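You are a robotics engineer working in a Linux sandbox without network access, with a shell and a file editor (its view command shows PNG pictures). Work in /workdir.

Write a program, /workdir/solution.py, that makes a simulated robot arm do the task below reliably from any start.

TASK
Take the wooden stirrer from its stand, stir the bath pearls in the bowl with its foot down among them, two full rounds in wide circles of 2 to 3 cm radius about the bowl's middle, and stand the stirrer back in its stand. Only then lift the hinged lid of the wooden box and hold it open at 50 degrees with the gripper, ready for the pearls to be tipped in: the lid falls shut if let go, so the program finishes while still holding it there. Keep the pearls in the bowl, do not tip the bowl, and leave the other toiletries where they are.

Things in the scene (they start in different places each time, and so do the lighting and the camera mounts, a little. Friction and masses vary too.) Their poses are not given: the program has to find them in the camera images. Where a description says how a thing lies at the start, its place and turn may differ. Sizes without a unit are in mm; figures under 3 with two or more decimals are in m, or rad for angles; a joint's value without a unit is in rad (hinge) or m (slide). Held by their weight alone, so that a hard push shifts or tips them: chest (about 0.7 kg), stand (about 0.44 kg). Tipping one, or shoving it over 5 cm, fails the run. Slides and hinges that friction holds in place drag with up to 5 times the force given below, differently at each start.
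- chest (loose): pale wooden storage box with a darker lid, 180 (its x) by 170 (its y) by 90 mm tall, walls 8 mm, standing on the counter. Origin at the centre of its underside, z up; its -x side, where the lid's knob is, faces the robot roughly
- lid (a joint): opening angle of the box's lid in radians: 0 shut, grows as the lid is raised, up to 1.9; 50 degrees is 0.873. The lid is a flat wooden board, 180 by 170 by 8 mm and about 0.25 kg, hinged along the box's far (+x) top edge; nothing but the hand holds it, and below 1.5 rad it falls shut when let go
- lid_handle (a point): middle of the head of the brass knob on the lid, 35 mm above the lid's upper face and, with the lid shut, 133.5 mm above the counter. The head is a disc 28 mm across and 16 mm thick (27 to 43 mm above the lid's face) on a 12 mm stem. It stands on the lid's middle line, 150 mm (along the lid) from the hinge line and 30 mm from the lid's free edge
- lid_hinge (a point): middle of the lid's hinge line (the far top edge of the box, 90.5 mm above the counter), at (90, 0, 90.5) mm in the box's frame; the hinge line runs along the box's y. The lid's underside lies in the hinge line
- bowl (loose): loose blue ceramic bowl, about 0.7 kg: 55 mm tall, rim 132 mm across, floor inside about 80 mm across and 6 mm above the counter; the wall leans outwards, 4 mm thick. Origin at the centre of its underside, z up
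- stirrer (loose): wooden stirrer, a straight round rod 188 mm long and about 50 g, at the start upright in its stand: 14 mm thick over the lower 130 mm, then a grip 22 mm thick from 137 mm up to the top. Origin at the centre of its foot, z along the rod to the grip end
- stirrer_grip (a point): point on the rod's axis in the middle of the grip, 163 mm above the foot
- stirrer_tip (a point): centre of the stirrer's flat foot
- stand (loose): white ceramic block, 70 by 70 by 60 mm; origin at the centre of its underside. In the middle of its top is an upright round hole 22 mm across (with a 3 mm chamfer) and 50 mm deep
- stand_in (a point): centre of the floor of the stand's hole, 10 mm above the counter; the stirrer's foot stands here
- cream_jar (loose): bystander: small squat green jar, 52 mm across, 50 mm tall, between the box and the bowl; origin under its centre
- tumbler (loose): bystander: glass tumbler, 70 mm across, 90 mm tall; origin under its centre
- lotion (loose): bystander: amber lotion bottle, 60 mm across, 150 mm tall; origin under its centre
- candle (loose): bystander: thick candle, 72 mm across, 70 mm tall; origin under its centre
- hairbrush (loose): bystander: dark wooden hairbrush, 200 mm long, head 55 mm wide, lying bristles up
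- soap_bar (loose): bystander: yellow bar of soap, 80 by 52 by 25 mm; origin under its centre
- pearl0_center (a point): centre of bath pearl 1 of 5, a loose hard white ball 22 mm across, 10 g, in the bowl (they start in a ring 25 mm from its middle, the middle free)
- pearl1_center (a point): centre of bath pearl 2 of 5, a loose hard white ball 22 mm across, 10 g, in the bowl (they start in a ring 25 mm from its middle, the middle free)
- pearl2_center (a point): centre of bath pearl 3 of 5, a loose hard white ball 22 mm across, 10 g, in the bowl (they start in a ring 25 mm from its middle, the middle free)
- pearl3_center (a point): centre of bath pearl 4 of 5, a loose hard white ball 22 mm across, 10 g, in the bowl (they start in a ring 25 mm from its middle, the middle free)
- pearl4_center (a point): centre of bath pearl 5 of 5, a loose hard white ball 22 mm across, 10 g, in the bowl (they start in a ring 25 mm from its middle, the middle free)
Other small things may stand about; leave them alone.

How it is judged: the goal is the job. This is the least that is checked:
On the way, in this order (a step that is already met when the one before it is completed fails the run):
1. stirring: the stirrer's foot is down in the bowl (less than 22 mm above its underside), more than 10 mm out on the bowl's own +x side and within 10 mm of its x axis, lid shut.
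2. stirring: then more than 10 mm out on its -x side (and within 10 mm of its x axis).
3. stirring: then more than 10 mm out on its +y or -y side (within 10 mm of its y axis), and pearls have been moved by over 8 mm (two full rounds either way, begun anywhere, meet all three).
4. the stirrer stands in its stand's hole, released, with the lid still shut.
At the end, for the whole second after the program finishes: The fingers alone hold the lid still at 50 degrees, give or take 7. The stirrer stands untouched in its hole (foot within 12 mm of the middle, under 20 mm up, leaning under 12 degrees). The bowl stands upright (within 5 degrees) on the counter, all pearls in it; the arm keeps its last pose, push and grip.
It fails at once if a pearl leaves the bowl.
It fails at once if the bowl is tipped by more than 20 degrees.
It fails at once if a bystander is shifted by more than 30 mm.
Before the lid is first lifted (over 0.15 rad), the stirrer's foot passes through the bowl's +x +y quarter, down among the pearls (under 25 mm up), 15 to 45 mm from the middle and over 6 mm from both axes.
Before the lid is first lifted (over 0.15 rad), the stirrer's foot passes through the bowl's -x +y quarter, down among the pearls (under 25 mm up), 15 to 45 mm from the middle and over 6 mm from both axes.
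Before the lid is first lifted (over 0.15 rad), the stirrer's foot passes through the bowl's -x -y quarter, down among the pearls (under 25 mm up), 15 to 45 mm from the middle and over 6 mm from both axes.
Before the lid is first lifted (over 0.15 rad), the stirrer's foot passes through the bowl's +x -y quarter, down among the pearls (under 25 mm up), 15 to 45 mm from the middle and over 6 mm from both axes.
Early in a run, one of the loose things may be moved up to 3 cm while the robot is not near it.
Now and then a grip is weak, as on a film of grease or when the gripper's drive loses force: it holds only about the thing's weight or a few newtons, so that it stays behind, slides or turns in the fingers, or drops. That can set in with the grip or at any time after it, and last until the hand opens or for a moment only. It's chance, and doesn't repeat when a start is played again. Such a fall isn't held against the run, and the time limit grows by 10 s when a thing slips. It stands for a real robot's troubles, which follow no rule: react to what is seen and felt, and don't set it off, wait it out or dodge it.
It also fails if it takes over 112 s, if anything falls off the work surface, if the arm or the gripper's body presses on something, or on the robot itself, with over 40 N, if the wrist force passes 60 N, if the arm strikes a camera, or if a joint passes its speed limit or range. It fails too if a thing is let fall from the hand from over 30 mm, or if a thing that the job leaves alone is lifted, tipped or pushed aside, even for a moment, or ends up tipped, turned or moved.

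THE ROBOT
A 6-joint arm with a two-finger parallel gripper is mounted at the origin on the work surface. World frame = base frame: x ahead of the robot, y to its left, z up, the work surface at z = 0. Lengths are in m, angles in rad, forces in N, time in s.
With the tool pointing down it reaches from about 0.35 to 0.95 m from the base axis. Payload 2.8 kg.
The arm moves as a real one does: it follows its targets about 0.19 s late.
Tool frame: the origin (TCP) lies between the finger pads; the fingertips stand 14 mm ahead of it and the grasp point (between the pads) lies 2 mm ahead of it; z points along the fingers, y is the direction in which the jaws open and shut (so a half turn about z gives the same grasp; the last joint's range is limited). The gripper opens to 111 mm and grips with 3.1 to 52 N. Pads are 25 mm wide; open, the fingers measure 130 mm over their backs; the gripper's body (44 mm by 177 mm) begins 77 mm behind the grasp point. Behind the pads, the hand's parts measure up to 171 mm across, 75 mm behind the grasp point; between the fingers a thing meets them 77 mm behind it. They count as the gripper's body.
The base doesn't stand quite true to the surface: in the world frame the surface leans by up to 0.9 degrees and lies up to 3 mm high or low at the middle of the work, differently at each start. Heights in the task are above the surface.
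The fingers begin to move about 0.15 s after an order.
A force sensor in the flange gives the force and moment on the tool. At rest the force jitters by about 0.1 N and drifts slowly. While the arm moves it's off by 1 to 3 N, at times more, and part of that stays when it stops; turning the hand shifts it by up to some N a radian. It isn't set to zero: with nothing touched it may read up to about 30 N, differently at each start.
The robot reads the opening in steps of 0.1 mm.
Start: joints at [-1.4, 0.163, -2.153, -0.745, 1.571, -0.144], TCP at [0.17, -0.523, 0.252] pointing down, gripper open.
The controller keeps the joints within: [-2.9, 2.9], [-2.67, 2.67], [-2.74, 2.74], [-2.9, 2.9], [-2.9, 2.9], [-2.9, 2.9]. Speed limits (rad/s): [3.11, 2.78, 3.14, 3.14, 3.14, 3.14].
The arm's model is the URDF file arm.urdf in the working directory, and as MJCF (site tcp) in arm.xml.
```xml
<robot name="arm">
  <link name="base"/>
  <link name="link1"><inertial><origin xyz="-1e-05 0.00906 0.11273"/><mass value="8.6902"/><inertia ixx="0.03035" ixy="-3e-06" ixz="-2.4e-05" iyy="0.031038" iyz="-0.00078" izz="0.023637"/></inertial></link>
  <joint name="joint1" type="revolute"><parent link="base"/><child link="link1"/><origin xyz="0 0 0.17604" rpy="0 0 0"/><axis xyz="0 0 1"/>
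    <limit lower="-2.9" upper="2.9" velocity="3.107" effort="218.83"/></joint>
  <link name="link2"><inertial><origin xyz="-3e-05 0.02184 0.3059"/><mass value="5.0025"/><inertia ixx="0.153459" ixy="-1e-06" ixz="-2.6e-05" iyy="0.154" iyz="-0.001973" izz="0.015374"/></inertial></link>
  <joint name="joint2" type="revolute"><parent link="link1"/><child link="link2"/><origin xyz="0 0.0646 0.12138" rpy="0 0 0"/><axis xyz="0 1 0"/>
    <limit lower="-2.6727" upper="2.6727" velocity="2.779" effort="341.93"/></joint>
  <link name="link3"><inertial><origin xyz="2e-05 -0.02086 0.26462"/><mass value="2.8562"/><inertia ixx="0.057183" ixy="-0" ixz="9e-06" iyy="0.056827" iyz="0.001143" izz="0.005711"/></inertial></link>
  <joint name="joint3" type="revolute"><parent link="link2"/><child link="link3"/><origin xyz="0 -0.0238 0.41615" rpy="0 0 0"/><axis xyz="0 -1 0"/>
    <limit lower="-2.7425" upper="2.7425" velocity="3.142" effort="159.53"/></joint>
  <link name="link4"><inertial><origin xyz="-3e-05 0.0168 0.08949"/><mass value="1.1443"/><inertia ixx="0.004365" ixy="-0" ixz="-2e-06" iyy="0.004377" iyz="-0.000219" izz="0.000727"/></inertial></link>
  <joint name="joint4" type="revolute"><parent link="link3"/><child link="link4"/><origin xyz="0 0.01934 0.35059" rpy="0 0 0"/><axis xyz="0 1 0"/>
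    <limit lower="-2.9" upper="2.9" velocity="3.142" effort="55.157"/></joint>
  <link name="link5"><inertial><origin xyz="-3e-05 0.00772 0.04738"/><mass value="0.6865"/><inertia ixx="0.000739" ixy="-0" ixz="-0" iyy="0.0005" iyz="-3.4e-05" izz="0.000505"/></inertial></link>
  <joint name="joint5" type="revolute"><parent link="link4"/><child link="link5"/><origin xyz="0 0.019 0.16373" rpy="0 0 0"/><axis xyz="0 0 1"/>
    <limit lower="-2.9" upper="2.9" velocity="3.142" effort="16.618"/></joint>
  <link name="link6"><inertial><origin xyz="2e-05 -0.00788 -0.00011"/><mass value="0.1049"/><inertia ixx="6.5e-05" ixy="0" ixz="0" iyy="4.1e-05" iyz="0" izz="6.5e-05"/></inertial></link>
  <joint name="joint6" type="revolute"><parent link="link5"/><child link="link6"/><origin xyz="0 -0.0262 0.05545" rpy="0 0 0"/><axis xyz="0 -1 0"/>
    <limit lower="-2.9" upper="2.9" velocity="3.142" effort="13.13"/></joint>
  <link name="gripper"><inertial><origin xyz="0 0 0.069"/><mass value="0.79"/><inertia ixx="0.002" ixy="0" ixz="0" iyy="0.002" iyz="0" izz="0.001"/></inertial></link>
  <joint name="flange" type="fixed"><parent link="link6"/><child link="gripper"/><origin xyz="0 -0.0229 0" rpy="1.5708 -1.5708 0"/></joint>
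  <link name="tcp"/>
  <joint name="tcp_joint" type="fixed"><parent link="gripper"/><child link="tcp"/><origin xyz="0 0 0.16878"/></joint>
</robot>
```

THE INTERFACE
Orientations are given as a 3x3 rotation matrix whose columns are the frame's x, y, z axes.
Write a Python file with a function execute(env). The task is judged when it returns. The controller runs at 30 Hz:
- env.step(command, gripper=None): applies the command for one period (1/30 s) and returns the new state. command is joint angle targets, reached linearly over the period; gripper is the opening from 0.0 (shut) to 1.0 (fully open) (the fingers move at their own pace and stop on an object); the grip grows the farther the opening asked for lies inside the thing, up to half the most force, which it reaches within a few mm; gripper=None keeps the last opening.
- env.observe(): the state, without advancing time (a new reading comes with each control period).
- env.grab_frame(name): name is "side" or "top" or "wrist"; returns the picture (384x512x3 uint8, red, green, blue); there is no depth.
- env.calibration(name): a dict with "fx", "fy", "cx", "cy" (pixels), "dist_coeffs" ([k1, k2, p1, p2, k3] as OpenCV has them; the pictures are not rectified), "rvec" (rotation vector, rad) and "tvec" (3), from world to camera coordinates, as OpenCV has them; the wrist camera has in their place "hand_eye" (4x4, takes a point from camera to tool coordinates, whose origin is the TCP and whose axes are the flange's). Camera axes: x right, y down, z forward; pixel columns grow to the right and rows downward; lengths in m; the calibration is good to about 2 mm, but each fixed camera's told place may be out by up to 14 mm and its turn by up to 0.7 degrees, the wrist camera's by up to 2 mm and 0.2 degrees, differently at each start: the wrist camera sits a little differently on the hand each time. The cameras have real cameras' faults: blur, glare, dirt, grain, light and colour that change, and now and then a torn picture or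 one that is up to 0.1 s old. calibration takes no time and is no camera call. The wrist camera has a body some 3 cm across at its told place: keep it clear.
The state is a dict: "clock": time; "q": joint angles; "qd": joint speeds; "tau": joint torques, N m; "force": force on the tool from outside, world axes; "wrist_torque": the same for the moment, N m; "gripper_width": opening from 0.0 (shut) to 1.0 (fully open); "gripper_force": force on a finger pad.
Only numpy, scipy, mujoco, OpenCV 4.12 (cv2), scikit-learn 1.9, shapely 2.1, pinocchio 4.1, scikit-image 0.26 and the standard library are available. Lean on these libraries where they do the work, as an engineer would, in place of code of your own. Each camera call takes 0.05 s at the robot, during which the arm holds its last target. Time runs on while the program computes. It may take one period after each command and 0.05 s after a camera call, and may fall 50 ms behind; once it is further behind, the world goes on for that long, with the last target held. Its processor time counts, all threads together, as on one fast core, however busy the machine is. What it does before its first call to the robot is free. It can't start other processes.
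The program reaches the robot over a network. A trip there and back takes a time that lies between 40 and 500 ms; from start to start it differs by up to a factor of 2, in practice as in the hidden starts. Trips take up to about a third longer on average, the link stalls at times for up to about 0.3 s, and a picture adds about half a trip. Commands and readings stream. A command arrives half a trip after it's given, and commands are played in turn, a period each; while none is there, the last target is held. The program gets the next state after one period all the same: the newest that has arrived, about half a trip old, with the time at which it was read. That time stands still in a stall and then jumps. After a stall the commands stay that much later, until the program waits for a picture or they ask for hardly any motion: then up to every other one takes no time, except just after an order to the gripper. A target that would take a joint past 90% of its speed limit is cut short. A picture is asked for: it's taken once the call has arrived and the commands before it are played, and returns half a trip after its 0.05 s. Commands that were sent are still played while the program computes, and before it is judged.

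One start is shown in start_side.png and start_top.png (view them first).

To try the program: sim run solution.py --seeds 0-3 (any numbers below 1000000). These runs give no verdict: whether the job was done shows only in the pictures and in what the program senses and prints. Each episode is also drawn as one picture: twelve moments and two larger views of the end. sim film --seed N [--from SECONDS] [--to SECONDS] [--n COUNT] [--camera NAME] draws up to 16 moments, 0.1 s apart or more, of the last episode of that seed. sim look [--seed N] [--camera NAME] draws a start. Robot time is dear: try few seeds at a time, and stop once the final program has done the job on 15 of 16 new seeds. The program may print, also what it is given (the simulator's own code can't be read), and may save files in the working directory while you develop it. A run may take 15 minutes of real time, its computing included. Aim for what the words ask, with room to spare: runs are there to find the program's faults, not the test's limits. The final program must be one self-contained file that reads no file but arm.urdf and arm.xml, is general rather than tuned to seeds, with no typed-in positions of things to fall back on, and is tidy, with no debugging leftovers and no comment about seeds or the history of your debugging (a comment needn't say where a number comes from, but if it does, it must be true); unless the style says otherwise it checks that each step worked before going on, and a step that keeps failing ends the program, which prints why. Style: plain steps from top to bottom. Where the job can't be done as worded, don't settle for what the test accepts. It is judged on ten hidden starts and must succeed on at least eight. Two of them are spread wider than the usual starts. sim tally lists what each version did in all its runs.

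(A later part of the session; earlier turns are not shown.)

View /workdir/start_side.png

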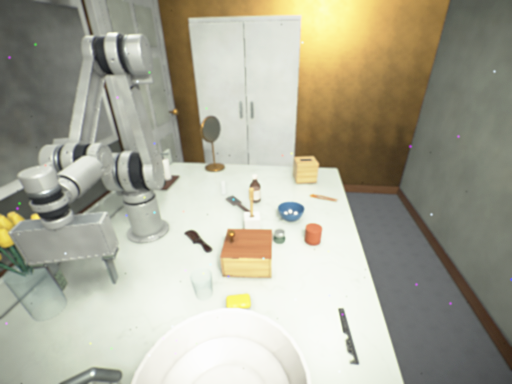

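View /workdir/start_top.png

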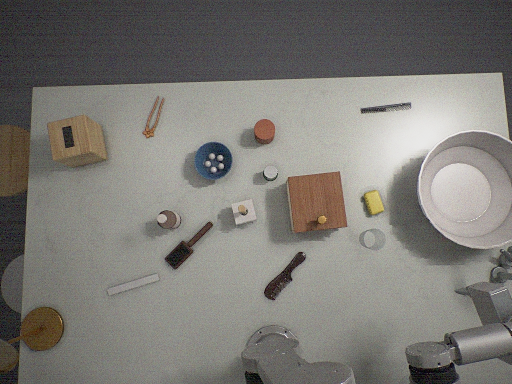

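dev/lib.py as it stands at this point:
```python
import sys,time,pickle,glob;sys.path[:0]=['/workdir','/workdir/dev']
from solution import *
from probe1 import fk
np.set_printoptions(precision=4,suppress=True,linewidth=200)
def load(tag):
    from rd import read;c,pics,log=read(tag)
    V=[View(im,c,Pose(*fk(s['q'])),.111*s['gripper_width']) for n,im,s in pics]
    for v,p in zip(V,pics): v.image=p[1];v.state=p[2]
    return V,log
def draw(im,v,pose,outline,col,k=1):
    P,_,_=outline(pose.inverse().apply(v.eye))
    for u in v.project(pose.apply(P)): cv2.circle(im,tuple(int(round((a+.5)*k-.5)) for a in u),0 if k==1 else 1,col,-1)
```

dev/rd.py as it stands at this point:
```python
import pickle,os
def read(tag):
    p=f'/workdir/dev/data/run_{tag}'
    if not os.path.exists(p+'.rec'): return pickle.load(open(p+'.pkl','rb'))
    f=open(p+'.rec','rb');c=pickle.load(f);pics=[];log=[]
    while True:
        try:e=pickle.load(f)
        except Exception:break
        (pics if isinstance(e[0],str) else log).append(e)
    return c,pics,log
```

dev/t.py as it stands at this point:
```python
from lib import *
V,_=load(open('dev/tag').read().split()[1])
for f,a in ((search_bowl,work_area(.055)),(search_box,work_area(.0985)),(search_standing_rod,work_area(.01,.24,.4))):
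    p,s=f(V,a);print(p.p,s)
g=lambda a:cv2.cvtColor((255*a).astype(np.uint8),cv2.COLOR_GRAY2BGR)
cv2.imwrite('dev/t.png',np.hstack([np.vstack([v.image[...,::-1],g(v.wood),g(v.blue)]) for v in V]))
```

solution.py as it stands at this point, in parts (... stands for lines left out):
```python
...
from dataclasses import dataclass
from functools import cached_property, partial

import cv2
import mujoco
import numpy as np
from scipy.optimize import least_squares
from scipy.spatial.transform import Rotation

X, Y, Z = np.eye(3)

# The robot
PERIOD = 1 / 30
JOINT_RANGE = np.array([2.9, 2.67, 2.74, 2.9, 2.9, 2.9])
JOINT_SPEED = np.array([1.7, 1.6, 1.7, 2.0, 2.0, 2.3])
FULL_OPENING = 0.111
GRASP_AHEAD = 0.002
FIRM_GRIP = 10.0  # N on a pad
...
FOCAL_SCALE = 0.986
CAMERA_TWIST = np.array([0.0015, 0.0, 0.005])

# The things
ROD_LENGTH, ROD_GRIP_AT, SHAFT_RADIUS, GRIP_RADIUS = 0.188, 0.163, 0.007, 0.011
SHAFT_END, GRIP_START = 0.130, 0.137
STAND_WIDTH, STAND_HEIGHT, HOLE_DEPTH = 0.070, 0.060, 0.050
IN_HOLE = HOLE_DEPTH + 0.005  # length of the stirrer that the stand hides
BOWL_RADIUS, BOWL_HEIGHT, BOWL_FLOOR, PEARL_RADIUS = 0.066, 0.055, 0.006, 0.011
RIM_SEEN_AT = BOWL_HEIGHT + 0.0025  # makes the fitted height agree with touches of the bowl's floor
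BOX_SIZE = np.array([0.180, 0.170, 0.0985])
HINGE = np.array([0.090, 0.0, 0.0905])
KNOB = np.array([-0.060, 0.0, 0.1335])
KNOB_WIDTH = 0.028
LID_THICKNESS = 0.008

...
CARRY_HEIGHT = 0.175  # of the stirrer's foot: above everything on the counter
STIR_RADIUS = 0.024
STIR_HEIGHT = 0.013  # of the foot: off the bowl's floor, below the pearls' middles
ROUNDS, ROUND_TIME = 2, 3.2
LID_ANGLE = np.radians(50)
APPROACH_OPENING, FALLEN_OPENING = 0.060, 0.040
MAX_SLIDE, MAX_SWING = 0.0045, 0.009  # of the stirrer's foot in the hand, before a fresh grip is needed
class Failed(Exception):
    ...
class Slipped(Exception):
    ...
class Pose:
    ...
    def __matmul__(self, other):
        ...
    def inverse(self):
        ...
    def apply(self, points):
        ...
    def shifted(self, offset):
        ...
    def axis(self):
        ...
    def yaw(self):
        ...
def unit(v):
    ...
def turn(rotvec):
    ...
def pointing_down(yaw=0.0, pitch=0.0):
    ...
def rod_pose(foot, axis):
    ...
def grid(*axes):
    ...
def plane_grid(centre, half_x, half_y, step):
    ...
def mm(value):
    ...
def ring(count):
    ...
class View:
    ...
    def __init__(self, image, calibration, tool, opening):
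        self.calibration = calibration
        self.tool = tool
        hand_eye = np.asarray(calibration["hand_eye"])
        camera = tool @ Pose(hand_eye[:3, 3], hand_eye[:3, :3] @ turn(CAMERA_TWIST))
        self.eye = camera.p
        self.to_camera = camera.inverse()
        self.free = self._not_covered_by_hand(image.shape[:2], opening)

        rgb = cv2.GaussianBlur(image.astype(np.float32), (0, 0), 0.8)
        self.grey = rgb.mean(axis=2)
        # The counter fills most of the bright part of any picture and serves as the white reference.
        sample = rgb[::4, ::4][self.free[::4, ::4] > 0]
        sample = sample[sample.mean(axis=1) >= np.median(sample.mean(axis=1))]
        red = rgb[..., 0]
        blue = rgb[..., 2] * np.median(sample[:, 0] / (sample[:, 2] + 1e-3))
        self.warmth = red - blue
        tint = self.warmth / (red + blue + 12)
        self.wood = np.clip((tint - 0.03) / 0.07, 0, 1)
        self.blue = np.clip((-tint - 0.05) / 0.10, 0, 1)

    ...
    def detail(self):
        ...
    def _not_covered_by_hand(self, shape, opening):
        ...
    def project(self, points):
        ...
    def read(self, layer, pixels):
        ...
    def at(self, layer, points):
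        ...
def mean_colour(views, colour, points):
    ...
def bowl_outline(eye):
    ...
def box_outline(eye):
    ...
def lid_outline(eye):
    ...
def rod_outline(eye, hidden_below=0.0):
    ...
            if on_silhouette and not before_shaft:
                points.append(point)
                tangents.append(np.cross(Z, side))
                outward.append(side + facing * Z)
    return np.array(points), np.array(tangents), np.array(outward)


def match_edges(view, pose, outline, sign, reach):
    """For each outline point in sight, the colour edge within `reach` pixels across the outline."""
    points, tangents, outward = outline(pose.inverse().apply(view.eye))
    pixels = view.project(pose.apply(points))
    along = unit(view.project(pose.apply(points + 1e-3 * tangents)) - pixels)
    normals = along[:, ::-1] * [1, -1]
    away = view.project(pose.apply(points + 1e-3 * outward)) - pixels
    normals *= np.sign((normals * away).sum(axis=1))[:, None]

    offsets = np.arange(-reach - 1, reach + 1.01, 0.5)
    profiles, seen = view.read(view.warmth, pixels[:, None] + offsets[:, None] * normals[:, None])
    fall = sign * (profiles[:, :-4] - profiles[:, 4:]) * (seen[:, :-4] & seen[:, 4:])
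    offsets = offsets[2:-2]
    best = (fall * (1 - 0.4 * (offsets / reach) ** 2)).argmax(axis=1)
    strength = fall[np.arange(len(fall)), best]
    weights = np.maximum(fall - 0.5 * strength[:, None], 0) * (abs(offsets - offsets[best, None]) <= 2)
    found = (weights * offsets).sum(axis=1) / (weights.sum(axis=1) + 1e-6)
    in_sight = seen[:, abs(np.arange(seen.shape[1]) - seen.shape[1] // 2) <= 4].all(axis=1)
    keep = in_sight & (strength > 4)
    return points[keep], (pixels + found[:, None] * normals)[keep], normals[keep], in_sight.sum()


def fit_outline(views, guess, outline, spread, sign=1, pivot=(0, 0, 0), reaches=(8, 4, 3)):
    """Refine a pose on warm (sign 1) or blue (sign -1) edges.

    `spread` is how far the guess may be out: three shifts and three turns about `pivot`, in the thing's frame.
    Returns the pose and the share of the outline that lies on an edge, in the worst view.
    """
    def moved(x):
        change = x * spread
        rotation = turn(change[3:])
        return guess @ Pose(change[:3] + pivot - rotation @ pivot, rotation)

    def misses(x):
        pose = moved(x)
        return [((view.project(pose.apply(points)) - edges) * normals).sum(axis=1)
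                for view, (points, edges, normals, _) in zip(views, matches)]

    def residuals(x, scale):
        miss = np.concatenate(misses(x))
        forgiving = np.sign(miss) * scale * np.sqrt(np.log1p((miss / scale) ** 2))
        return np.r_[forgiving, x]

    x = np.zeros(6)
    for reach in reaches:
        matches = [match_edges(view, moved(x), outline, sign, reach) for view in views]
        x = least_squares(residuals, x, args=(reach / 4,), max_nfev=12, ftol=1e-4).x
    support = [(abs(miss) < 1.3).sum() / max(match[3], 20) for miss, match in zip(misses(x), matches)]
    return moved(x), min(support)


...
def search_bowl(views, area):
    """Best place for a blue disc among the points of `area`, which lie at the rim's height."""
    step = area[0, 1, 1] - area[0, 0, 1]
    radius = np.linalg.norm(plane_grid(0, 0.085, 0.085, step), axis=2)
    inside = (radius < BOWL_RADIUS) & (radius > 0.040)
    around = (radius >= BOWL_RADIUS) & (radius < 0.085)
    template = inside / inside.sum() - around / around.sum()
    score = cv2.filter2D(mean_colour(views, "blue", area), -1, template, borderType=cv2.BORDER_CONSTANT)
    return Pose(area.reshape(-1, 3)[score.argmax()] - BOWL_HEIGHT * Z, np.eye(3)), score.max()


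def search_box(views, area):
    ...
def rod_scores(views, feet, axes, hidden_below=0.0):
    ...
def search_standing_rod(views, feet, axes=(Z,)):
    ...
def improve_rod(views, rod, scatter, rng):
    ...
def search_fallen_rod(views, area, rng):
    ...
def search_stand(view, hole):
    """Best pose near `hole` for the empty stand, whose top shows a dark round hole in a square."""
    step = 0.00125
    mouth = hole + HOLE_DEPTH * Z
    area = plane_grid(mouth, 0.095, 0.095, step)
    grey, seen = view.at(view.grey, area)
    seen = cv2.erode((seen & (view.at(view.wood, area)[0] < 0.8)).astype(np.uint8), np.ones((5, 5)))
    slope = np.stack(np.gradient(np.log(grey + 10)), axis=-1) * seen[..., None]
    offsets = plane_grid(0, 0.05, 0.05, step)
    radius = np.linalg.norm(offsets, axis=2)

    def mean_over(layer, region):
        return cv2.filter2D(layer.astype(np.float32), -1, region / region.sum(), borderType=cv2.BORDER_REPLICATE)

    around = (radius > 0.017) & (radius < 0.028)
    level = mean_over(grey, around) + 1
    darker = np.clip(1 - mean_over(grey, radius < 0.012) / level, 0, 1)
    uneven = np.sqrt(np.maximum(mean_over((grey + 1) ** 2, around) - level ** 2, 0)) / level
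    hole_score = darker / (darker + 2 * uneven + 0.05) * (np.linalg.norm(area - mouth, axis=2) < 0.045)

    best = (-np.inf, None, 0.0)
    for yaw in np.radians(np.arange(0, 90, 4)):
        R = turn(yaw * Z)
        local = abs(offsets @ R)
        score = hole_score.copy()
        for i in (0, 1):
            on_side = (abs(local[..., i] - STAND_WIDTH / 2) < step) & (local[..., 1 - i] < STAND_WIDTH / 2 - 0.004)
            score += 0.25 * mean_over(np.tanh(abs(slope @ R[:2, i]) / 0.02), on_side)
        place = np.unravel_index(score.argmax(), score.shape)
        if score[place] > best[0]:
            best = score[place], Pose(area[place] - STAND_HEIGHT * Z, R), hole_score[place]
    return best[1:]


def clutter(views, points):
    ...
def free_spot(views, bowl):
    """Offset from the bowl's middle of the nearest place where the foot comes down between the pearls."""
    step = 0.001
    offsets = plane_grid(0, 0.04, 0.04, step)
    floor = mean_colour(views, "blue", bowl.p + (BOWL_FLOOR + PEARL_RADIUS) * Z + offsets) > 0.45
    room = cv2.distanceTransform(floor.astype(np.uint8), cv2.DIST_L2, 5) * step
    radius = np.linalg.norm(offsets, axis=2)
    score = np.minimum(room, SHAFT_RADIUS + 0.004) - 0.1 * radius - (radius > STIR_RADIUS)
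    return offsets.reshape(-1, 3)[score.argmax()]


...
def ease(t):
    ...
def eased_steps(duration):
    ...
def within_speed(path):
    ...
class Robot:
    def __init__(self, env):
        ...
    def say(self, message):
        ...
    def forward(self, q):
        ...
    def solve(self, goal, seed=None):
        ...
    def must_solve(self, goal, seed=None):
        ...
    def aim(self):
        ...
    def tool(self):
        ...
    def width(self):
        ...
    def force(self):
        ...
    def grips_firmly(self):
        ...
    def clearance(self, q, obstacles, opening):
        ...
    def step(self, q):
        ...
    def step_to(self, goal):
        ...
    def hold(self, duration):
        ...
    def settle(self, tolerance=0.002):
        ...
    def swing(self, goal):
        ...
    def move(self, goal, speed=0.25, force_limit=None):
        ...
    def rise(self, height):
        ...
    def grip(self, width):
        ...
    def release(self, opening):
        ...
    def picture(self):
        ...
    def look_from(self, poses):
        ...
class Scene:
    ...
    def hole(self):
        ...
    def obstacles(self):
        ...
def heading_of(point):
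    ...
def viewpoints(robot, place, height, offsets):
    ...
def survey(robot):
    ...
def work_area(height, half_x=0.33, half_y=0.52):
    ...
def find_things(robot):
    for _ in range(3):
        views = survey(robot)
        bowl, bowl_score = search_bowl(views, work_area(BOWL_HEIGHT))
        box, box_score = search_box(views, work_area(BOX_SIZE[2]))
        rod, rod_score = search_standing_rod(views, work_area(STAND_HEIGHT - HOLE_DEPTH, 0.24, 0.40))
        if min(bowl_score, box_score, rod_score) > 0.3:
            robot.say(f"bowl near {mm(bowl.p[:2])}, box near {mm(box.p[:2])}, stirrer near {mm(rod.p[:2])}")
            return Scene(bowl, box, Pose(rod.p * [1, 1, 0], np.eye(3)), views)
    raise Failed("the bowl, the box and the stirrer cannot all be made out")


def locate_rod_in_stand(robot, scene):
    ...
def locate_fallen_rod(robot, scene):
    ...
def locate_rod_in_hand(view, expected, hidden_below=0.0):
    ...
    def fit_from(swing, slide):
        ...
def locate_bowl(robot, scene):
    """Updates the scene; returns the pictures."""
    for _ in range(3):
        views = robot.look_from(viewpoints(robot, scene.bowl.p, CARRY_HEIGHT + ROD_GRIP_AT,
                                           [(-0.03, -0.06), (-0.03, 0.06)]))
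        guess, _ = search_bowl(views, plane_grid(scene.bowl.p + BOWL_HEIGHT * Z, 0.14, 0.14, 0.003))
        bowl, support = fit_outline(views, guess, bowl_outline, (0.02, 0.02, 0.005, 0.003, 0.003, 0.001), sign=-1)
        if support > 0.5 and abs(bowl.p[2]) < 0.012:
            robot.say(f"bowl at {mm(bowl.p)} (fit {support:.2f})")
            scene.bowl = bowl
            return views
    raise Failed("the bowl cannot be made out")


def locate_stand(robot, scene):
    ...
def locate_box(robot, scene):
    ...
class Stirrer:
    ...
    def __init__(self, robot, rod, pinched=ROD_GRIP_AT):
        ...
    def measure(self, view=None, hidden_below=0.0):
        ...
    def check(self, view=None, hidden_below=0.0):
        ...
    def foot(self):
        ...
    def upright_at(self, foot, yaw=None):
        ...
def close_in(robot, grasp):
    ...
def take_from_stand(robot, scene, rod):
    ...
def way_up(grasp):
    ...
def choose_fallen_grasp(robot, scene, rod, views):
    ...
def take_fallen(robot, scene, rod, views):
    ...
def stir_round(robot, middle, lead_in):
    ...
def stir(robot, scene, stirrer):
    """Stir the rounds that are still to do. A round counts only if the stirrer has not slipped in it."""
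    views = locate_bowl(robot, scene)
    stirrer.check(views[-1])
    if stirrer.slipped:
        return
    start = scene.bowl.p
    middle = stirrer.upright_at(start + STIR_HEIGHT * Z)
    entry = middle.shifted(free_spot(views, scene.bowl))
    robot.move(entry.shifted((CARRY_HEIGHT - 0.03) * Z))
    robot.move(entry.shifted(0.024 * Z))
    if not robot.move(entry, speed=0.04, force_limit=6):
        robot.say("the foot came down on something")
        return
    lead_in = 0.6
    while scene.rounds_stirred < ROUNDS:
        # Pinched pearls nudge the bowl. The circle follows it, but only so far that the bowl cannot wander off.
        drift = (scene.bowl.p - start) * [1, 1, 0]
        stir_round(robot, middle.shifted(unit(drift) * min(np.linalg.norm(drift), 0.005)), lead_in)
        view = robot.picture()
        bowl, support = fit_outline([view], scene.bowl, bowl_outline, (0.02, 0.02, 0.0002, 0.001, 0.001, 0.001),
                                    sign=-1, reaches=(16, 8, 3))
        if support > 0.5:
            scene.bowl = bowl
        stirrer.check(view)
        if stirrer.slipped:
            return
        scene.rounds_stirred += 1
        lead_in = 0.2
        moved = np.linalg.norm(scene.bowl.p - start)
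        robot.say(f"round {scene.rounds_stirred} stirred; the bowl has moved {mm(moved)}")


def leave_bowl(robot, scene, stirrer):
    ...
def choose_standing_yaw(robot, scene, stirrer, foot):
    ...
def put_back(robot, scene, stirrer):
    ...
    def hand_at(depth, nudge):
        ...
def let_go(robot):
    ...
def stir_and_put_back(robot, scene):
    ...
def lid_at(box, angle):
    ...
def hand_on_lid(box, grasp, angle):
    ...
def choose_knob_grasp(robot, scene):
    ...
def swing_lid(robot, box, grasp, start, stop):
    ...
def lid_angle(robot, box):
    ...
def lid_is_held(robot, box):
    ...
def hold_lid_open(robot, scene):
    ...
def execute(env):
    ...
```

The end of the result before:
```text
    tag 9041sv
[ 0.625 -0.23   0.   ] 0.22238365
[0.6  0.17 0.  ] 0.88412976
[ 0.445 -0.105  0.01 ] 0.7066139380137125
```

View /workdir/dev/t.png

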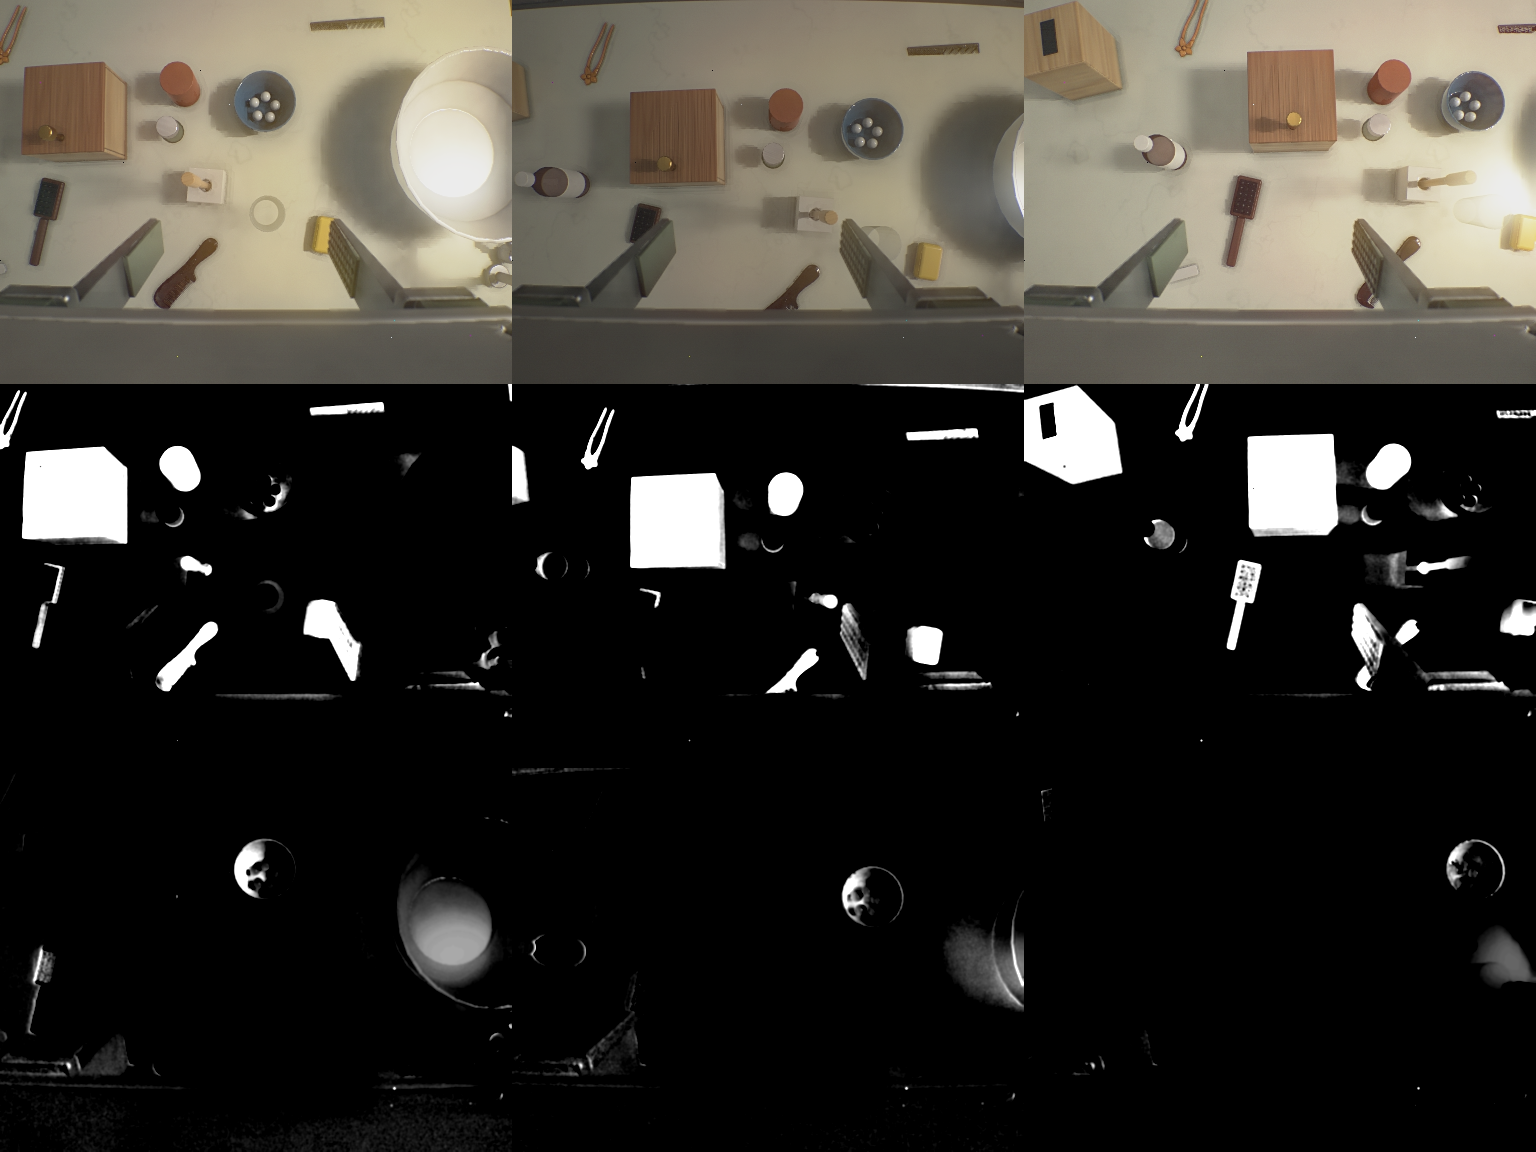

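```bash
cd /workdir; cp solution.py dev/v1.py; python3 - <<'E'
s=open('solution.py').read()
def rep(a,b):
    global s
    assert s.count(a)==1,a
    s=s.replace(a,b)
def between(a,b,new):
    global s
    i=s.index(a);j=s.index(b,i);s=s[:i]+new+s[j:]
rep('''        self.blue = np.clip((-tint - 0.05) / 0.10, 0, 1)
''','''        # Where the bowl's glaze mirrors the room it loses its blue, but it stays darker than the counter.
        self.coolness = -self.warmth - 0.3 * red
        dark = np.clip((0.8 - red / np.median(sample[:, 0])) / 0.3, 0, 1) * (1 - self.wood)
        self.glaze = 0.5 * np.clip((-tint - 0.02) / 0.08, 0, 1) + 0.5 * dark
''')
rep("def match_edges(view, pose, outline, sign, reach):","def match_edges(view, pose, outline, colour, reach):")
rep("the colour edge within `reach` pixels across the outline","where `colour` falls off within `reach` pixels across the outline")
rep("view.read(view.warmth, pixels[:, None]","view.read(getattr(view, colour), pixels[:, None]")
rep("fall = sign * (profiles","fall = (profiles")
rep("spread, sign=1, pivot",'spread, colour="warmth", pivot')
rep("Refine a pose on warm (sign 1) or blue (sign -1) edges.","Refine a pose on the edges of the views' `colour` map.")
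rep("outline, sign, reach) for view","outline, colour, reach) for view")
rep('mean_colour(views, "blue", area)','mean_colour(views, "glaze", area)')
rep("for a blue disc among","for a dark blue disc among")
rep("0.003, 0.003, 0.001), sign=-1)",'0.003, 0.003, 0.001), "coolness")')
rep("sign=-1, reaches=(16, 8, 3))",'"coolness", reaches=(16, 8, 3))')
rep('''    floor = mean_colour(views, "blue", bowl.p + (BOWL_FLOOR + PEARL_RADIUS) * Z + offsets) > 0.45
    room = cv2.distanceTransform(floor.astype(np.uint8), cv2.DIST_L2, 5) * step
    radius = np.linalg.norm(offsets, axis=2)
''','''    radius = np.linalg.norm(offsets, axis=2)
    grey = mean_colour(views, "grey", bowl.p + (BOWL_FLOOR + PEARL_RADIUS) * Z + offsets)
    floor = grey < threshold_otsu(grey[radius < 0.04])
    room = cv2.distanceTransform(floor.astype(np.uint8), cv2.DIST_L2, 5) * step
''')
rep("from scipy.spatial.transform import Rotation\n","from scipy.spatial.transform import Rotation\nfrom skimage.filters import threshold_otsu\n")
rep("if min(bowl_score, box_score, rod_score) > 0.3:","if bowl_score > 0.15 and min(box_score, rod_score) > 0.25:")
open('solution.py','w').write(s)
E
cat > dev/t.py <<'E'
from lib import *
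import v1,os
from rd import read
ims=[]
for f in sorted(glob.glob('dev/data/run_*')):
    tag=os.path.basename(f)[4:-4];V,_=load(tag);c=V[0].calibration
    O=[v1.View(v.image,c,v1.Pose(v.tool.p,v.tool.R),.111*v.state['gripper_width']) for v in V]
    A=work_area(.055);b,s=search_bowl(V[:3],A);b1,s1=v1.search_bowl(O[:3],A)
    for v in V[:3]: v.glaze=v.glaze*(1-cv2.circle(np.zeros_like(v.glaze),v.project(b.apply(.05*Z)).astype(int),40,1,-1))
    print(tag,mm(b.p-b1.p),f"{s:.2f} second {search_bowl(V[:3],A)[1]:.2f} old {s1:.2f}",end=' ')
    I=[i for i,v in enumerate(V) if abs(v.state['gripper_width']*111-21.5)<3 and v.tool.p[2]>.32 and np.linalg.norm(v.tool.p[:2]-b.p[:2])<.1][:2]
    if len(I)==2:
        W=[V[i] for i in I];g,_=search_bowl(W,plane_grid(b.p+.055*Z,.14,.14,.003));sp=(0.02, 0.02, 0.005, 0.003, 0.003, 0.001)
        n,s=fit_outline(W,g,bowl_outline,sp,"coolness");o,s1=v1.fit_outline([O[i] for i in I],v1.Pose(g.p,g.R),v1.bowl_outline,sp,-1)
        print('new-old',(1000*(n.p-o.p)).round(1),round(s,2),round(s1,2),'spot',mm(free_spot(W,n)),end=' ')
        for i,v in enumerate(V):
            if i>I[1] and .15<v.tool.p[2]<.19 and np.linalg.norm(v.tool.p[:2]-n.p[:2])<.05:
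                sp=(0.02, 0.02, 0.0002, 0.001, 0.001, 0.001);a,s=fit_outline([v],n,bowl_outline,sp,"coolness",reaches=(16,8,3));a1,_=v1.fit_outline([O[i]],o,v1.bowl_outline,sp,-1,reaches=(16,8,3));print(mm((a.p-a1.p)[:2]),round(s,2),end=' ')
    else: print(fit_outline(V[:2],b,bowl_outline,(0.02, 0.02, 0.005, 0.003, 0.003, 0.001),"coolness")[1],end='')
    print()
E
python3 dev/t.py
```

```text
01e3inj [0, 0, 0] mm 0.75 second 0.16 old 0.82 new-old [ 0.1  0.3 -0.6] 0.94 0.99 spot [0, 0, 0] mm [0, 0] mm 0.95 [0, 0] mm 0.94 
13f8inj [0, 0, 0] mm 0.69 second 0.15 old 0.83 new-old [-0.   0.2 -0.5] 0.99 1.0 spot [0, 0, 0] mm [0, 0] mm 0.91 [0, 0] mm 0.96 
1744 [0, 0, 0] mm 0.73 second 0.16 old 0.60 new-old [-0.3  0.2 -0.5] 1.0 1.0 spot [0, 0, 0] mm [0, 0] mm 0.91 [0, 0] mm 0.92 
1744touch [0, 0, 0] mm 0.73 second 0.16 old 0.60 new-old [-0.3  0.3 -0.6] 0.99 1.0 spot [0, 0, 0] mm 
1cfd [0, 0, 0] mm 0.76 second 0.15 old 0.84 new-old [ 0.1  0.2 -0.5] 0.97 1.0 spot [0, 0, 0] mm [0, 0] mm 0.95 [0, 0] mm 0.94 
2228 [0, 0, 0] mm 0.76 second 0.18 old 0.85 new-old [ 0.   0.2 -0.5] 0.99 1.0 spot [0, 0, 0] mm [0, 0] mm 0.93 [0, 0] mm 0.91 [0, 0] mm 0.91 [0, 0] mm 0.91 [0, 0] mm 0.92 [0, 0] mm 0.91 
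2228cal [0, 0, 0] mm 0.76 second 0.18 old 0.85 1.0
2228touch [0, 0, 0] mm 0.76 second 0.18 old 0.85 new-old [ 0.   0.2 -0.6] 0.99 1.0 spot [0, 0, 0] mm 
5bae [0, 0, 0] mm 0.74 second 0.18 old 0.74 new-old [-0.   0.3 -0.7] 0.97 1.0 spot [0, 0, 0] mm [0, 0] mm 0.91 [0, 0] mm 0.92 
5cf0 [0, 0, 0] mm 0.74 second 0.15 old 0.81 new-old [-0.1  0.3 -0.5] 0.96 0.99 spot [0, 0, 0] mm [0, 0] mm 0.91 
6187inj [0, 0, 0] mm 0.78 second 0.12 old 0.80 0.5128205128205128
718d [0, 0, 0] mm 0.81 second 0.13 old 0.78 new-old [ 0.1  0.1 -0.5] 0.99 1.0 spot [0, 0, 0] mm [0, 0] mm 0.98 [0, 0] mm 0.92 
9041sv [0, 0, 0] mm 0.45 second 0.19 old 0.22 1.0
a2d3inj [0, 0, 0] mm 0.73 second 0.14 old 0.79 new-old [ 0.2  0.2 -0.6] 0.99 1.0 spot [0, 0, 0] mm [0, 0] mm 0.95 [0, 0] mm 0.94 
b840inj [0, 0, 0] mm 0.66 second 0.17 old 0.76 new-old [-0.1  0.2 -0.5] 0.99 1.0 spot [0, 0, 0] mm [0, 0] mm 0.95 [0, 0] mm 0.93 
b9b9inj [0, 0, 0] mm 0.75 second 0.13 old 0.76 new-old [ 0.2  0.4 -0.5] 0.99 0.99 spot [0, 0, 0] mm [-37, 0] mm 0.17 [0, 1] mm 0.14 
b9e9inj [0, 0, 0] mm 0.73 second 0.15 old 0.55 new-old [ 0.2  0.2 -1.2] 1.0 1.0 spot [0, 0, 0] mm 
c98b [0, 0, 0] mm 0.77 second 0.17 old 0.82 new-old [ 0.   0.4 -0.5] 0.99 1.0 spot [0, 0, 0] mm [0, 0] mm 0.91 [0, 0] mm 0.94 
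c98bcal [0, 0, 0] mm 0.77 second 0.17 old 0.82 0.7916666666666666
d76d [0, 0, 0] mm 0.66 second 0.18 old 0.77 new-old [-0.   0.3 -0.5] 0.99 1.0 spot [0, 0, 0] mm [0, 0] mm 0.91 [0, 0] mm 0.92 
d76dtouch [0, 0, 0] mm 0.66 second 0.18 old 0.77 new-old [-0.   0.3 -0.6] 0.99 1.0 spot [0, 0, 0] mm 
ecfdinj [0, 0, 0] mm 0.79 second 0.16 old 0.85 new-old [ 0.1  0.2 -0.5] 0.99 1.0 spot [0, 0, 0] mm [0, 0] mm 0.96 [0, 0] mm 0.93 [0, 0] mm 0.96 [0, 0] mm 0.94
```

```bash
cd /workdir; sed -i 's/RIM_SEEN_AT = BOWL_HEIGHT + 0.0025/RIM_SEEN_AT = BOWL_HEIGHT + 0.002/; s/if bowl_score > 0.15 and min(box_score, rod_score) > 0.25:/if min(bowl_score, box_score, rod_score) > 0.25:/' solution.py; awk 'length>120{print FNR": "length}' solution.py; sed -n 1,186p solution.py; sed -n '/^def locate_bowl/,/^class Stirrer/p' solution.py; sim run solution.py --seeds 113
```

```text
"""Stir the bath pearls, stand the stirrer back in its stand, then hold the box's lid open.

Things are found with the wrist camera: a coarse search by colour, then a fit of the thing's
known outline to the edges in several pictures. Lengths are in m, angles in rad.
"""
from dataclasses import dataclass
from functools import cached_property, partial

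import cv2
import mujoco
import numpy as np
from scipy.optimize import least_squares
from scipy.spatial.transform import Rotation
from skimage.filters import threshold_otsu

X, Y, Z = np.eye(3)

# The robot
PERIOD = 1 / 30
JOINT_RANGE = np.array([2.9, 2.67, 2.74, 2.9, 2.9, 2.9])
JOINT_SPEED = np.array([1.7, 1.6, 1.7, 2.0, 2.0, 2.3])
FULL_OPENING = 0.111
GRASP_AHEAD = 0.002
FIRM_GRIP = 10.0  # N on a pad
# Corrections to the wrist camera's calibration, from fits of the box seen from many poses
FOCAL_SCALE = 0.986
CAMERA_TWIST = np.array([0.0015, 0.0, 0.005])

# The things
ROD_LENGTH, ROD_GRIP_AT, SHAFT_RADIUS, GRIP_RADIUS = 0.188, 0.163, 0.007, 0.011
SHAFT_END, GRIP_START = 0.130, 0.137
STAND_WIDTH, STAND_HEIGHT, HOLE_DEPTH = 0.070, 0.060, 0.050
IN_HOLE = HOLE_DEPTH + 0.005  # length of the stirrer that the stand hides
BOWL_RADIUS, BOWL_HEIGHT, BOWL_FLOOR, PEARL_RADIUS = 0.066, 0.055, 0.006, 0.011
RIM_SEEN_AT = BOWL_HEIGHT + 0.002  # makes the fitted height agree with touches of the bowl's floor
BOX_SIZE = np.array([0.180, 0.170, 0.0985])
HINGE = np.array([0.090, 0.0, 0.0905])
KNOB = np.array([-0.060, 0.0, 0.1335])
KNOB_WIDTH = 0.028
LID_THICKNESS = 0.008

# The job
CARRY_HEIGHT = 0.175  # of the stirrer's foot: above everything on the counter
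STIR_RADIUS = 0.024
STIR_HEIGHT = 0.013  # of the foot: off the bowl's floor, below the pearls' middles
ROUNDS, ROUND_TIME = 2, 3.2
LID_ANGLE = np.radians(50)
APPROACH_OPENING, FALLEN_OPENING = 0.060, 0.040
MAX_SLIDE, MAX_SWING = 0.0045, 0.009  # of the stirrer's foot in the hand, before a fresh grip is needed


class Failed(Exception):
    """A step cannot be done."""


class Slipped(Exception):
    """A thing is not in the fingers as it should be; the step can be tried again."""


# ---------------------------------------------------------------- geometry

@dataclass
class Pose:
    p: np.ndarray
    R: np.ndarray

    def __matmul__(self, other):
        return Pose(self.p + self.R @ other.p, self.R @ other.R)

    def inverse(self):
        return Pose(-self.R.T @ self.p, self.R.T)

    def apply(self, points):
        return np.asarray(points) @ self.R.T + self.p

    def shifted(self, offset):
        return Pose(self.p + offset, self.R)

    @property
    def axis(self):
        return self.R[:, 2]

    @property
    def yaw(self):
        return np.arctan2(self.R[1, 0], self.R[0, 0])


def unit(v):
    return v / (np.linalg.norm(v, axis=-1, keepdims=True) + 1e-12)


def turn(rotvec):
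    return Rotation.from_rotvec(rotvec).as_matrix()


def pointing_down(yaw=0.0, pitch=0.0):
    """Tool orientation with the camera side towards `yaw` and the fingers raised that way by `pitch`."""
    return turn(yaw * Z) @ turn(-pitch * Y) @ np.diag([1.0, -1.0, -1.0])


def rod_pose(foot, axis):
    return Pose(np.asarray(foot, float), Rotation.align_vectors([axis], [Z])[0].as_matrix())


def grid(*axes):
    return np.stack(np.meshgrid(*axes, indexing="ij"), axis=-1)


def plane_grid(centre, half_x, half_y, step):
    """Points of a level rectangle about `centre`, as an (nx, ny, 3) array."""
    xs, ys = (np.arange(-round(h / step), round(h / step) + 1) * step for h in (half_x, half_y))
    return centre + grid(xs, ys, [0.0])[:, :, 0]


def mm(value):
    """A length or a point as text, in millimetres."""
    return f"{np.round(1000 * np.asarray(value)).astype(int).tolist()} mm"


def ring(count):
    angles = np.arange(count) * 2 * np.pi / count
    return np.stack([np.cos(angles), np.sin(angles), np.zeros(count)], axis=1)


# ---------------------------------------------------------------- pictures

class View:
    """A wrist picture with the pose it was taken from and maps of its colours."""

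    def __init__(self, image, calibration, tool, opening):
        self.calibration = calibration
        self.tool = tool
        hand_eye = np.asarray(calibration["hand_eye"])
        camera = tool @ Pose(hand_eye[:3, 3], hand_eye[:3, :3] @ turn(CAMERA_TWIST))
        self.eye = camera.p
        self.to_camera = camera.inverse()
        self.free = self._not_covered_by_hand(image.shape[:2], opening)

        rgb = cv2.GaussianBlur(image.astype(np.float32), (0, 0), 0.8)
        self.grey = rgb.mean(axis=2)
        # The counter fills most of the bright part of any picture and serves as the white reference.
        sample = rgb[::4, ::4][self.free[::4, ::4] > 0]
        sample = sample[sample.mean(axis=1) >= np.median(sample.mean(axis=1))]
        red = rgb[..., 0]
        blue = rgb[..., 2] * np.median(sample[:, 0] / (sample[:, 2] + 1e-3))
        self.warmth = red - blue
        tint = self.warmth / (red + blue + 12)
        self.wood = np.clip((tint - 0.03) / 0.07, 0, 1)
        # Where the bowl's glaze mirrors the room it loses its blue, but it stays darker than the counter.
        self.coolness = -self.warmth - 0.3 * red
        dark = np.clip((0.8 - red / np.median(sample[:, 0])) / 0.3, 0, 1) * (1 - self.wood)
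        self.glaze = 0.5 * np.clip((-tint - 0.02) / 0.08, 0, 1) + 0.5 * dark

    @cached_property
    def detail(self):
        """Brightness relative to the surroundings, which exposure and soft shadows hardly change."""
        shade = np.log(self.grey + 10)
        return shade - cv2.blur(shade * self.free, (61, 61)) / (cv2.blur(self.free, (61, 61)) + 1e-3)

    def _not_covered_by_hand(self, shape, opening):
        fingers = [[(x, side * (opening / 2 + y), z)
                    for z, back in ((0.015, 0.009), (-0.060, 0.020)) for x in (-0.0145, 0.0145) for y in (-0.001, back)]
                   for side in (-1, 1)]
        knuckles = [grid([-0.015, 0.017], side * (opening / 2 + np.array([0, 0.045])), [-0.056, -0.075])
                    for side in (-1, 1)]
        body = grid([-0.022, 0.021], [-0.11, 0.11], [-0.078, -0.10])
        free = np.ones(shape, np.uint8)
        for part in (*fingers, *knuckles, body):
            corners = self.project(self.tool.apply(np.reshape(part, (-1, 3))))
            cv2.fillConvexPoly(free, cv2.convexHull(np.round(corners).astype(np.int32)), 0)
        return cv2.erode(free, np.ones((3, 3), np.uint8)).astype(np.float32)

    def project(self, points):
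        c = self.calibration
        k1, k2, p1, p2, k3 = c["dist_coeffs"]
        local = self.to_camera.apply(points)
        depth = np.maximum(local[..., 2], 1e-3)
        x, y = local[..., 0] / depth, local[..., 1] / depth
        r2 = np.minimum(x * x + y * y, 2.5)
        radial = 1 + r2 * (k1 + r2 * (k2 + r2 * k3))
        u = x * radial + 2 * p1 * x * y + p2 * (r2 + 2 * x * x)
        v = y * radial + 2 * p2 * x * y + p1 * (r2 + 2 * y * y)
        return FOCAL_SCALE * np.stack([c["fx"] * u, c["fy"] * v], axis=-1) + (c["cx"], c["cy"])

    def read(self, layer, pixels):
        """Values of a map at `pixels`, and whether the scene is in sight there."""
def locate_bowl(robot, scene):
    """Updates the scene; returns the pictures."""
    for _ in range(3):
        views = robot.look_from(viewpoints(robot, scene.bowl.p, CARRY_HEIGHT + ROD_GRIP_AT,
                                           [(-0.03, -0.06), (-0.03, 0.06)]))
        guess, _ = search_bowl(views, plane_grid(scene.bowl.p + BOWL_HEIGHT * Z, 0.14, 0.14, 0.003))
        bowl, support = fit_outline(views, guess, bowl_outline, (0.02, 0.02, 0.005, 0.003, 0.003, 0.001), "coolness")
        if support > 0.5 and abs(bowl.p[2]) < 0.012:
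            robot.say(f"bowl at {mm(bowl.p)} (fit {support:.2f})")
            scene.bowl = bowl
            return views
    raise Failed("the bowl cannot be made out")


def locate_stand(robot, scene):
    """Updates the scene; returns the picture."""
    for left in (0.0, 0.03, -0.03):
        view, = robot.look_from(viewpoints(robot, scene.hole, CARRY_HEIGHT + ROD_GRIP_AT, [(-0.055, left)]))
        stand, score = search_stand(view, scene.hole)
        if score > 0.45:
            robot.say(f"stand at {mm(stand.p)} (match {score:.2f})")
            scene.stand = stand
            return view
    raise Failed("the stand's hole cannot be made out")


def locate_box(robot, scene):
    for _ in range(3):
        views = robot.look_from(viewpoints(robot, scene.box.p, 0.30, [(-0.06, -0.06), (-0.06, 0.06)]))
        rough, _ = search_box(views, plane_grid(scene.box.p + BOX_SIZE[2] * Z, 0.2, 0.2, 0.004))
        # The lid is nearly square, so the fit also has to decide between two turns.
        quarter = turn(np.copysign(np.pi / 2, -rough.yaw) * Z)
        fits = [fit_outline(views, Pose(rough.p, R), box_outline, (0.02, 0.02, 0.005, 0.004, 0.004, 0.2))
                for R in (rough.R, quarter @ rough.R)]
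        (_, other), (scene.box, support) = sorted(fits, key=lambda fit: fit[1])
        if support > max(0.55, other + 0.1):
            robot.say(f"box at {mm(scene.box.p)}, turned {np.degrees(scene.box.yaw):.0f} degrees (fit {support:.2f})")
            return
    raise Failed("the box cannot be made out")


# ---------------------------------------------------------------- the stirrer

class Stirrer:
seed 113: ran (56.49 s, 0.72 s of it while the program computed)
  peaks (forces smoothed over 0.04 s; joint_speed as a share of its limit): {'wrist_N': 19.5, 'joint_speed': 0.53}
  printed:
    [  4.9 s] bowl near [625, -230] mm, box near [600, 170] mm, stirrer near [445, -105] mm
    [  8.3 s] stirrer in its stand at [448, -104, 11] mm, leaning 0.4 degrees (fit 0.77)
    [ 17.0 s] bowl at [622, -229, 1] mm (fit 0.99)
    [ 26.0 s] round 1 stirred; the bowl has moved 9 mm
    [ 31.1 s] round 2 stirred; the bowl has moved 13 mm
    [ 33.8 s] stand at [447, -104, 1] mm (match 0.84)
    [ 44.1 s] stirrer in its stand at [444, -102, 8] mm, leaning 0.4 degrees (fit 0.80)
    [ 44.1 s] the pearls are stirred and the stirrer stands in its stand
    [ 47.2 s] box at [614, 172, 3] mm, turned 1 degrees (fit 1.00)
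    [ 55.1 s] lid at 52.0 degrees, grip 26 N
    [ 55.1 s] done: holding the lid open
seed 113 drawn, picture: /workdir/pics/film_49_113.png
1 run
```

```bash
cd /workdir; sed -i 's/abs(bowl.p\[2\]) < 0.012/abs(bowl.p[2]) < 0.018/' solution.py; sim run solution.py --seeds 200-207 > dev/f1.txt; grep -v "near \[\|stand at \[.*match\|pearls are\|drawn\|printed\|round 1" dev/f1.txt | sed 's/(forces smoothed.*limit)//'
```

```text
seed 200: ran (58.45 s, 0.82 s of it while the program computed)
  peaks : {'wrist_N': 28.79, 'joint_speed': 0.54}
    [  8.7 s] stirrer in its stand at [441, -58, 8] mm, leaning 1.5 degrees (fit 0.78)
    [ 17.9 s] bowl at [564, -313, 0] mm (fit 0.99)
    [ 32.2 s] round 2 stirred; the bowl has moved 7 mm
    [ 45.5 s] stirrer in its stand at [442, -57, 7] mm, leaning 1.6 degrees (fit 0.78)
    [ 48.7 s] box at [532, 274, 0] mm, turned 1 degrees (fit 1.00)
    [ 57.1 s] lid at 50.2 degrees, grip 26 N
    [ 57.1 s] done: holding the lid open
seed 201: ran (58.22 s, 0.82 s of it while the program computed)
  peaks : {'wrist_N': 30.91, 'joint_speed': 0.51}
    [  8.9 s] stirrer in its stand at [588, -30, 6] mm, leaning 0.7 degrees (fit 0.89)
    [ 17.8 s] bowl at [573, -253, -6] mm (fit 0.99)
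    [ 32.2 s] round 2 stirred; the bowl has moved 5 mm
    [ 45.5 s] stirrer in its stand at [589, -31, 5] mm, leaning 0.7 degrees (fit 0.87)
    [ 48.6 s] box at [539, 220, -1] mm, turned 0 degrees (fit 1.00)
    [ 56.8 s] lid at 50.3 degrees, grip 26 N
    [ 56.8 s] done: holding the lid open
seed 202: ran (87.33 s, 1.66 s of it while the program computed)
  peaks : {'wrist_N': 19.95, 'joint_speed': 0.53}
    [  8.3 s] stirrer in its stand at [472, -12, 6] mm, leaning 0.2 degrees (fit 0.86)
    [ 17.0 s] bowl at [585, -227, -5] mm (fit 1.00)
    [ 26.0 s] weak grip: the stirrer swung 21 mm and slid -6 mm at 26 N
    [ 40.0 s] stirrer in its stand at [474, -14, 4] mm, leaning 1.3 degrees (fit 0.81)
    [ 48.5 s] bowl at [588, -233, -5] mm (fit 0.99)
    [ 62.4 s] round 2 stirred; the bowl has moved 4 mm
    [ 75.1 s] stirrer in its stand at [473, -14, 6] mm, leaning 0.8 degrees (fit 0.83)
    [ 78.1 s] box at [573, 233, -3] mm, turned 7 degrees (fit 1.00)
    [ 86.0 s] lid at 49.3 degrees, grip 26 N
    [ 86.0 s] done: holding the lid open
seed 203: ran (55.14 s, 0.88 s of it while the program computed)
  peaks : {'wrist_N': 21.91, 'joint_speed': 0.53}
    [  8.3 s] stirrer in its stand at [531, 56, 9] mm, leaning 1.1 degrees (fit 0.79)
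    [ 16.6 s] bowl at [530, -128, 0] mm (fit 0.97)
    [ 30.5 s] round 2 stirred; the bowl has moved 11 mm
    [ 43.1 s] stirrer in its stand at [530, 58, 5] mm, leaning 1.8 degrees (fit 0.86)
    [ 46.0 s] box at [596, 258, -2] mm, turned -3 degrees (fit 1.00)
    [ 53.8 s] lid at 49.6 degrees, grip 26 N
    [ 53.8 s] done: holding the lid open
seed 204: ran (60.19 s, 0.9 s of it while the program computed)
  peaks : {'wrist_N': 22.67, 'joint_speed': 0.53}
    [  9.2 s] stirrer in its stand at [441, -34, 10] mm, leaning 0.2 degrees (fit 0.93)
    [ 18.8 s] bowl at [523, -303, -2] mm (fit 1.00)
    [ 33.2 s] round 2 stirred; the bowl has moved 15 mm
    [ 46.9 s] stirrer in its stand at [442, -36, 11] mm, leaning 0.7 degrees (fit 0.79)
    [ 50.5 s] box at [649, 112, 1] mm, turned -25 degrees (fit 0.98)
    [ 58.8 s] lid at 50.1 degrees, grip 26 N
    [ 58.8 s] done: holding the lid open
seed 205: ran (60.53 s, 0.98 s of it while the program computed)
  peaks : {'wrist_N': 28.75, 'joint_speed': 0.53}
    [  9.4 s] stirrer in its stand at [555, -20, 9] mm, leaning 0.8 degrees (fit 0.87)
    [ 18.8 s] bowl at [548, -341, -1] mm (fit 0.97)
    [ 33.4 s] round 2 stirred; the bowl has moved 11 mm
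    [ 47.2 s] stirrer in its stand at [556, -20, 8] mm, leaning 1.0 degrees (fit 0.82)
    [ 50.6 s] box at [530, 288, 1] mm, turned -2 degrees (fit 1.00)
    [ 59.1 s] lid at 52.0 degrees, grip 26 N
    [ 59.1 s] done: holding the lid open
seed 206: ran (55.23 s, 0.93 s of it while the program computed)
  peaks : {'wrist_N': 27.11, 'joint_speed': 0.54}
    [  8.2 s] stirrer in its stand at [586, 128, 6] mm, leaning 1.1 degrees (fit 0.82)
    [ 16.6 s] bowl at [583, -232, -3] mm (fit 0.96)
    [ 30.6 s] round 2 stirred; the bowl has moved 10 mm
    [ 43.3 s] stirrer in its stand at [587, 130, 10] mm, leaning 1.2 degrees (fit 0.76)
    [ 46.1 s] box at [546, 333, -3] mm, turned -5 degrees (fit 1.00)
    [ 53.9 s] lid at 50.5 degrees, grip 26 N
    [ 53.9 s] done: holding the lid open
seed 207: ran (59.13 s, 0.97 s of it while the program computed)
  peaks : {'wrist_N': 28.33, 'joint_speed': 0.53}
    [  9.0 s] stirrer in its stand at [450, -69, 12] mm, leaning 0.4 degrees (fit 0.94)
    [ 18.3 s] bowl at [653, -225, 0] mm (fit 1.00)
    [ 32.7 s] round 2 stirred; the bowl has moved 13 mm
    [ 46.2 s] stirrer in its stand at [452, -70, 16] mm, leaning 0.8 degrees (fit 0.70)
    [ 49.5 s] box at [602, 173, 1] mm, turned -14 degrees (fit 1.00)
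    [ 57.7 s] lid at 51.9 degrees, grip 26 N
    [ 57.7 s] done: holding the lid open
8 run
```

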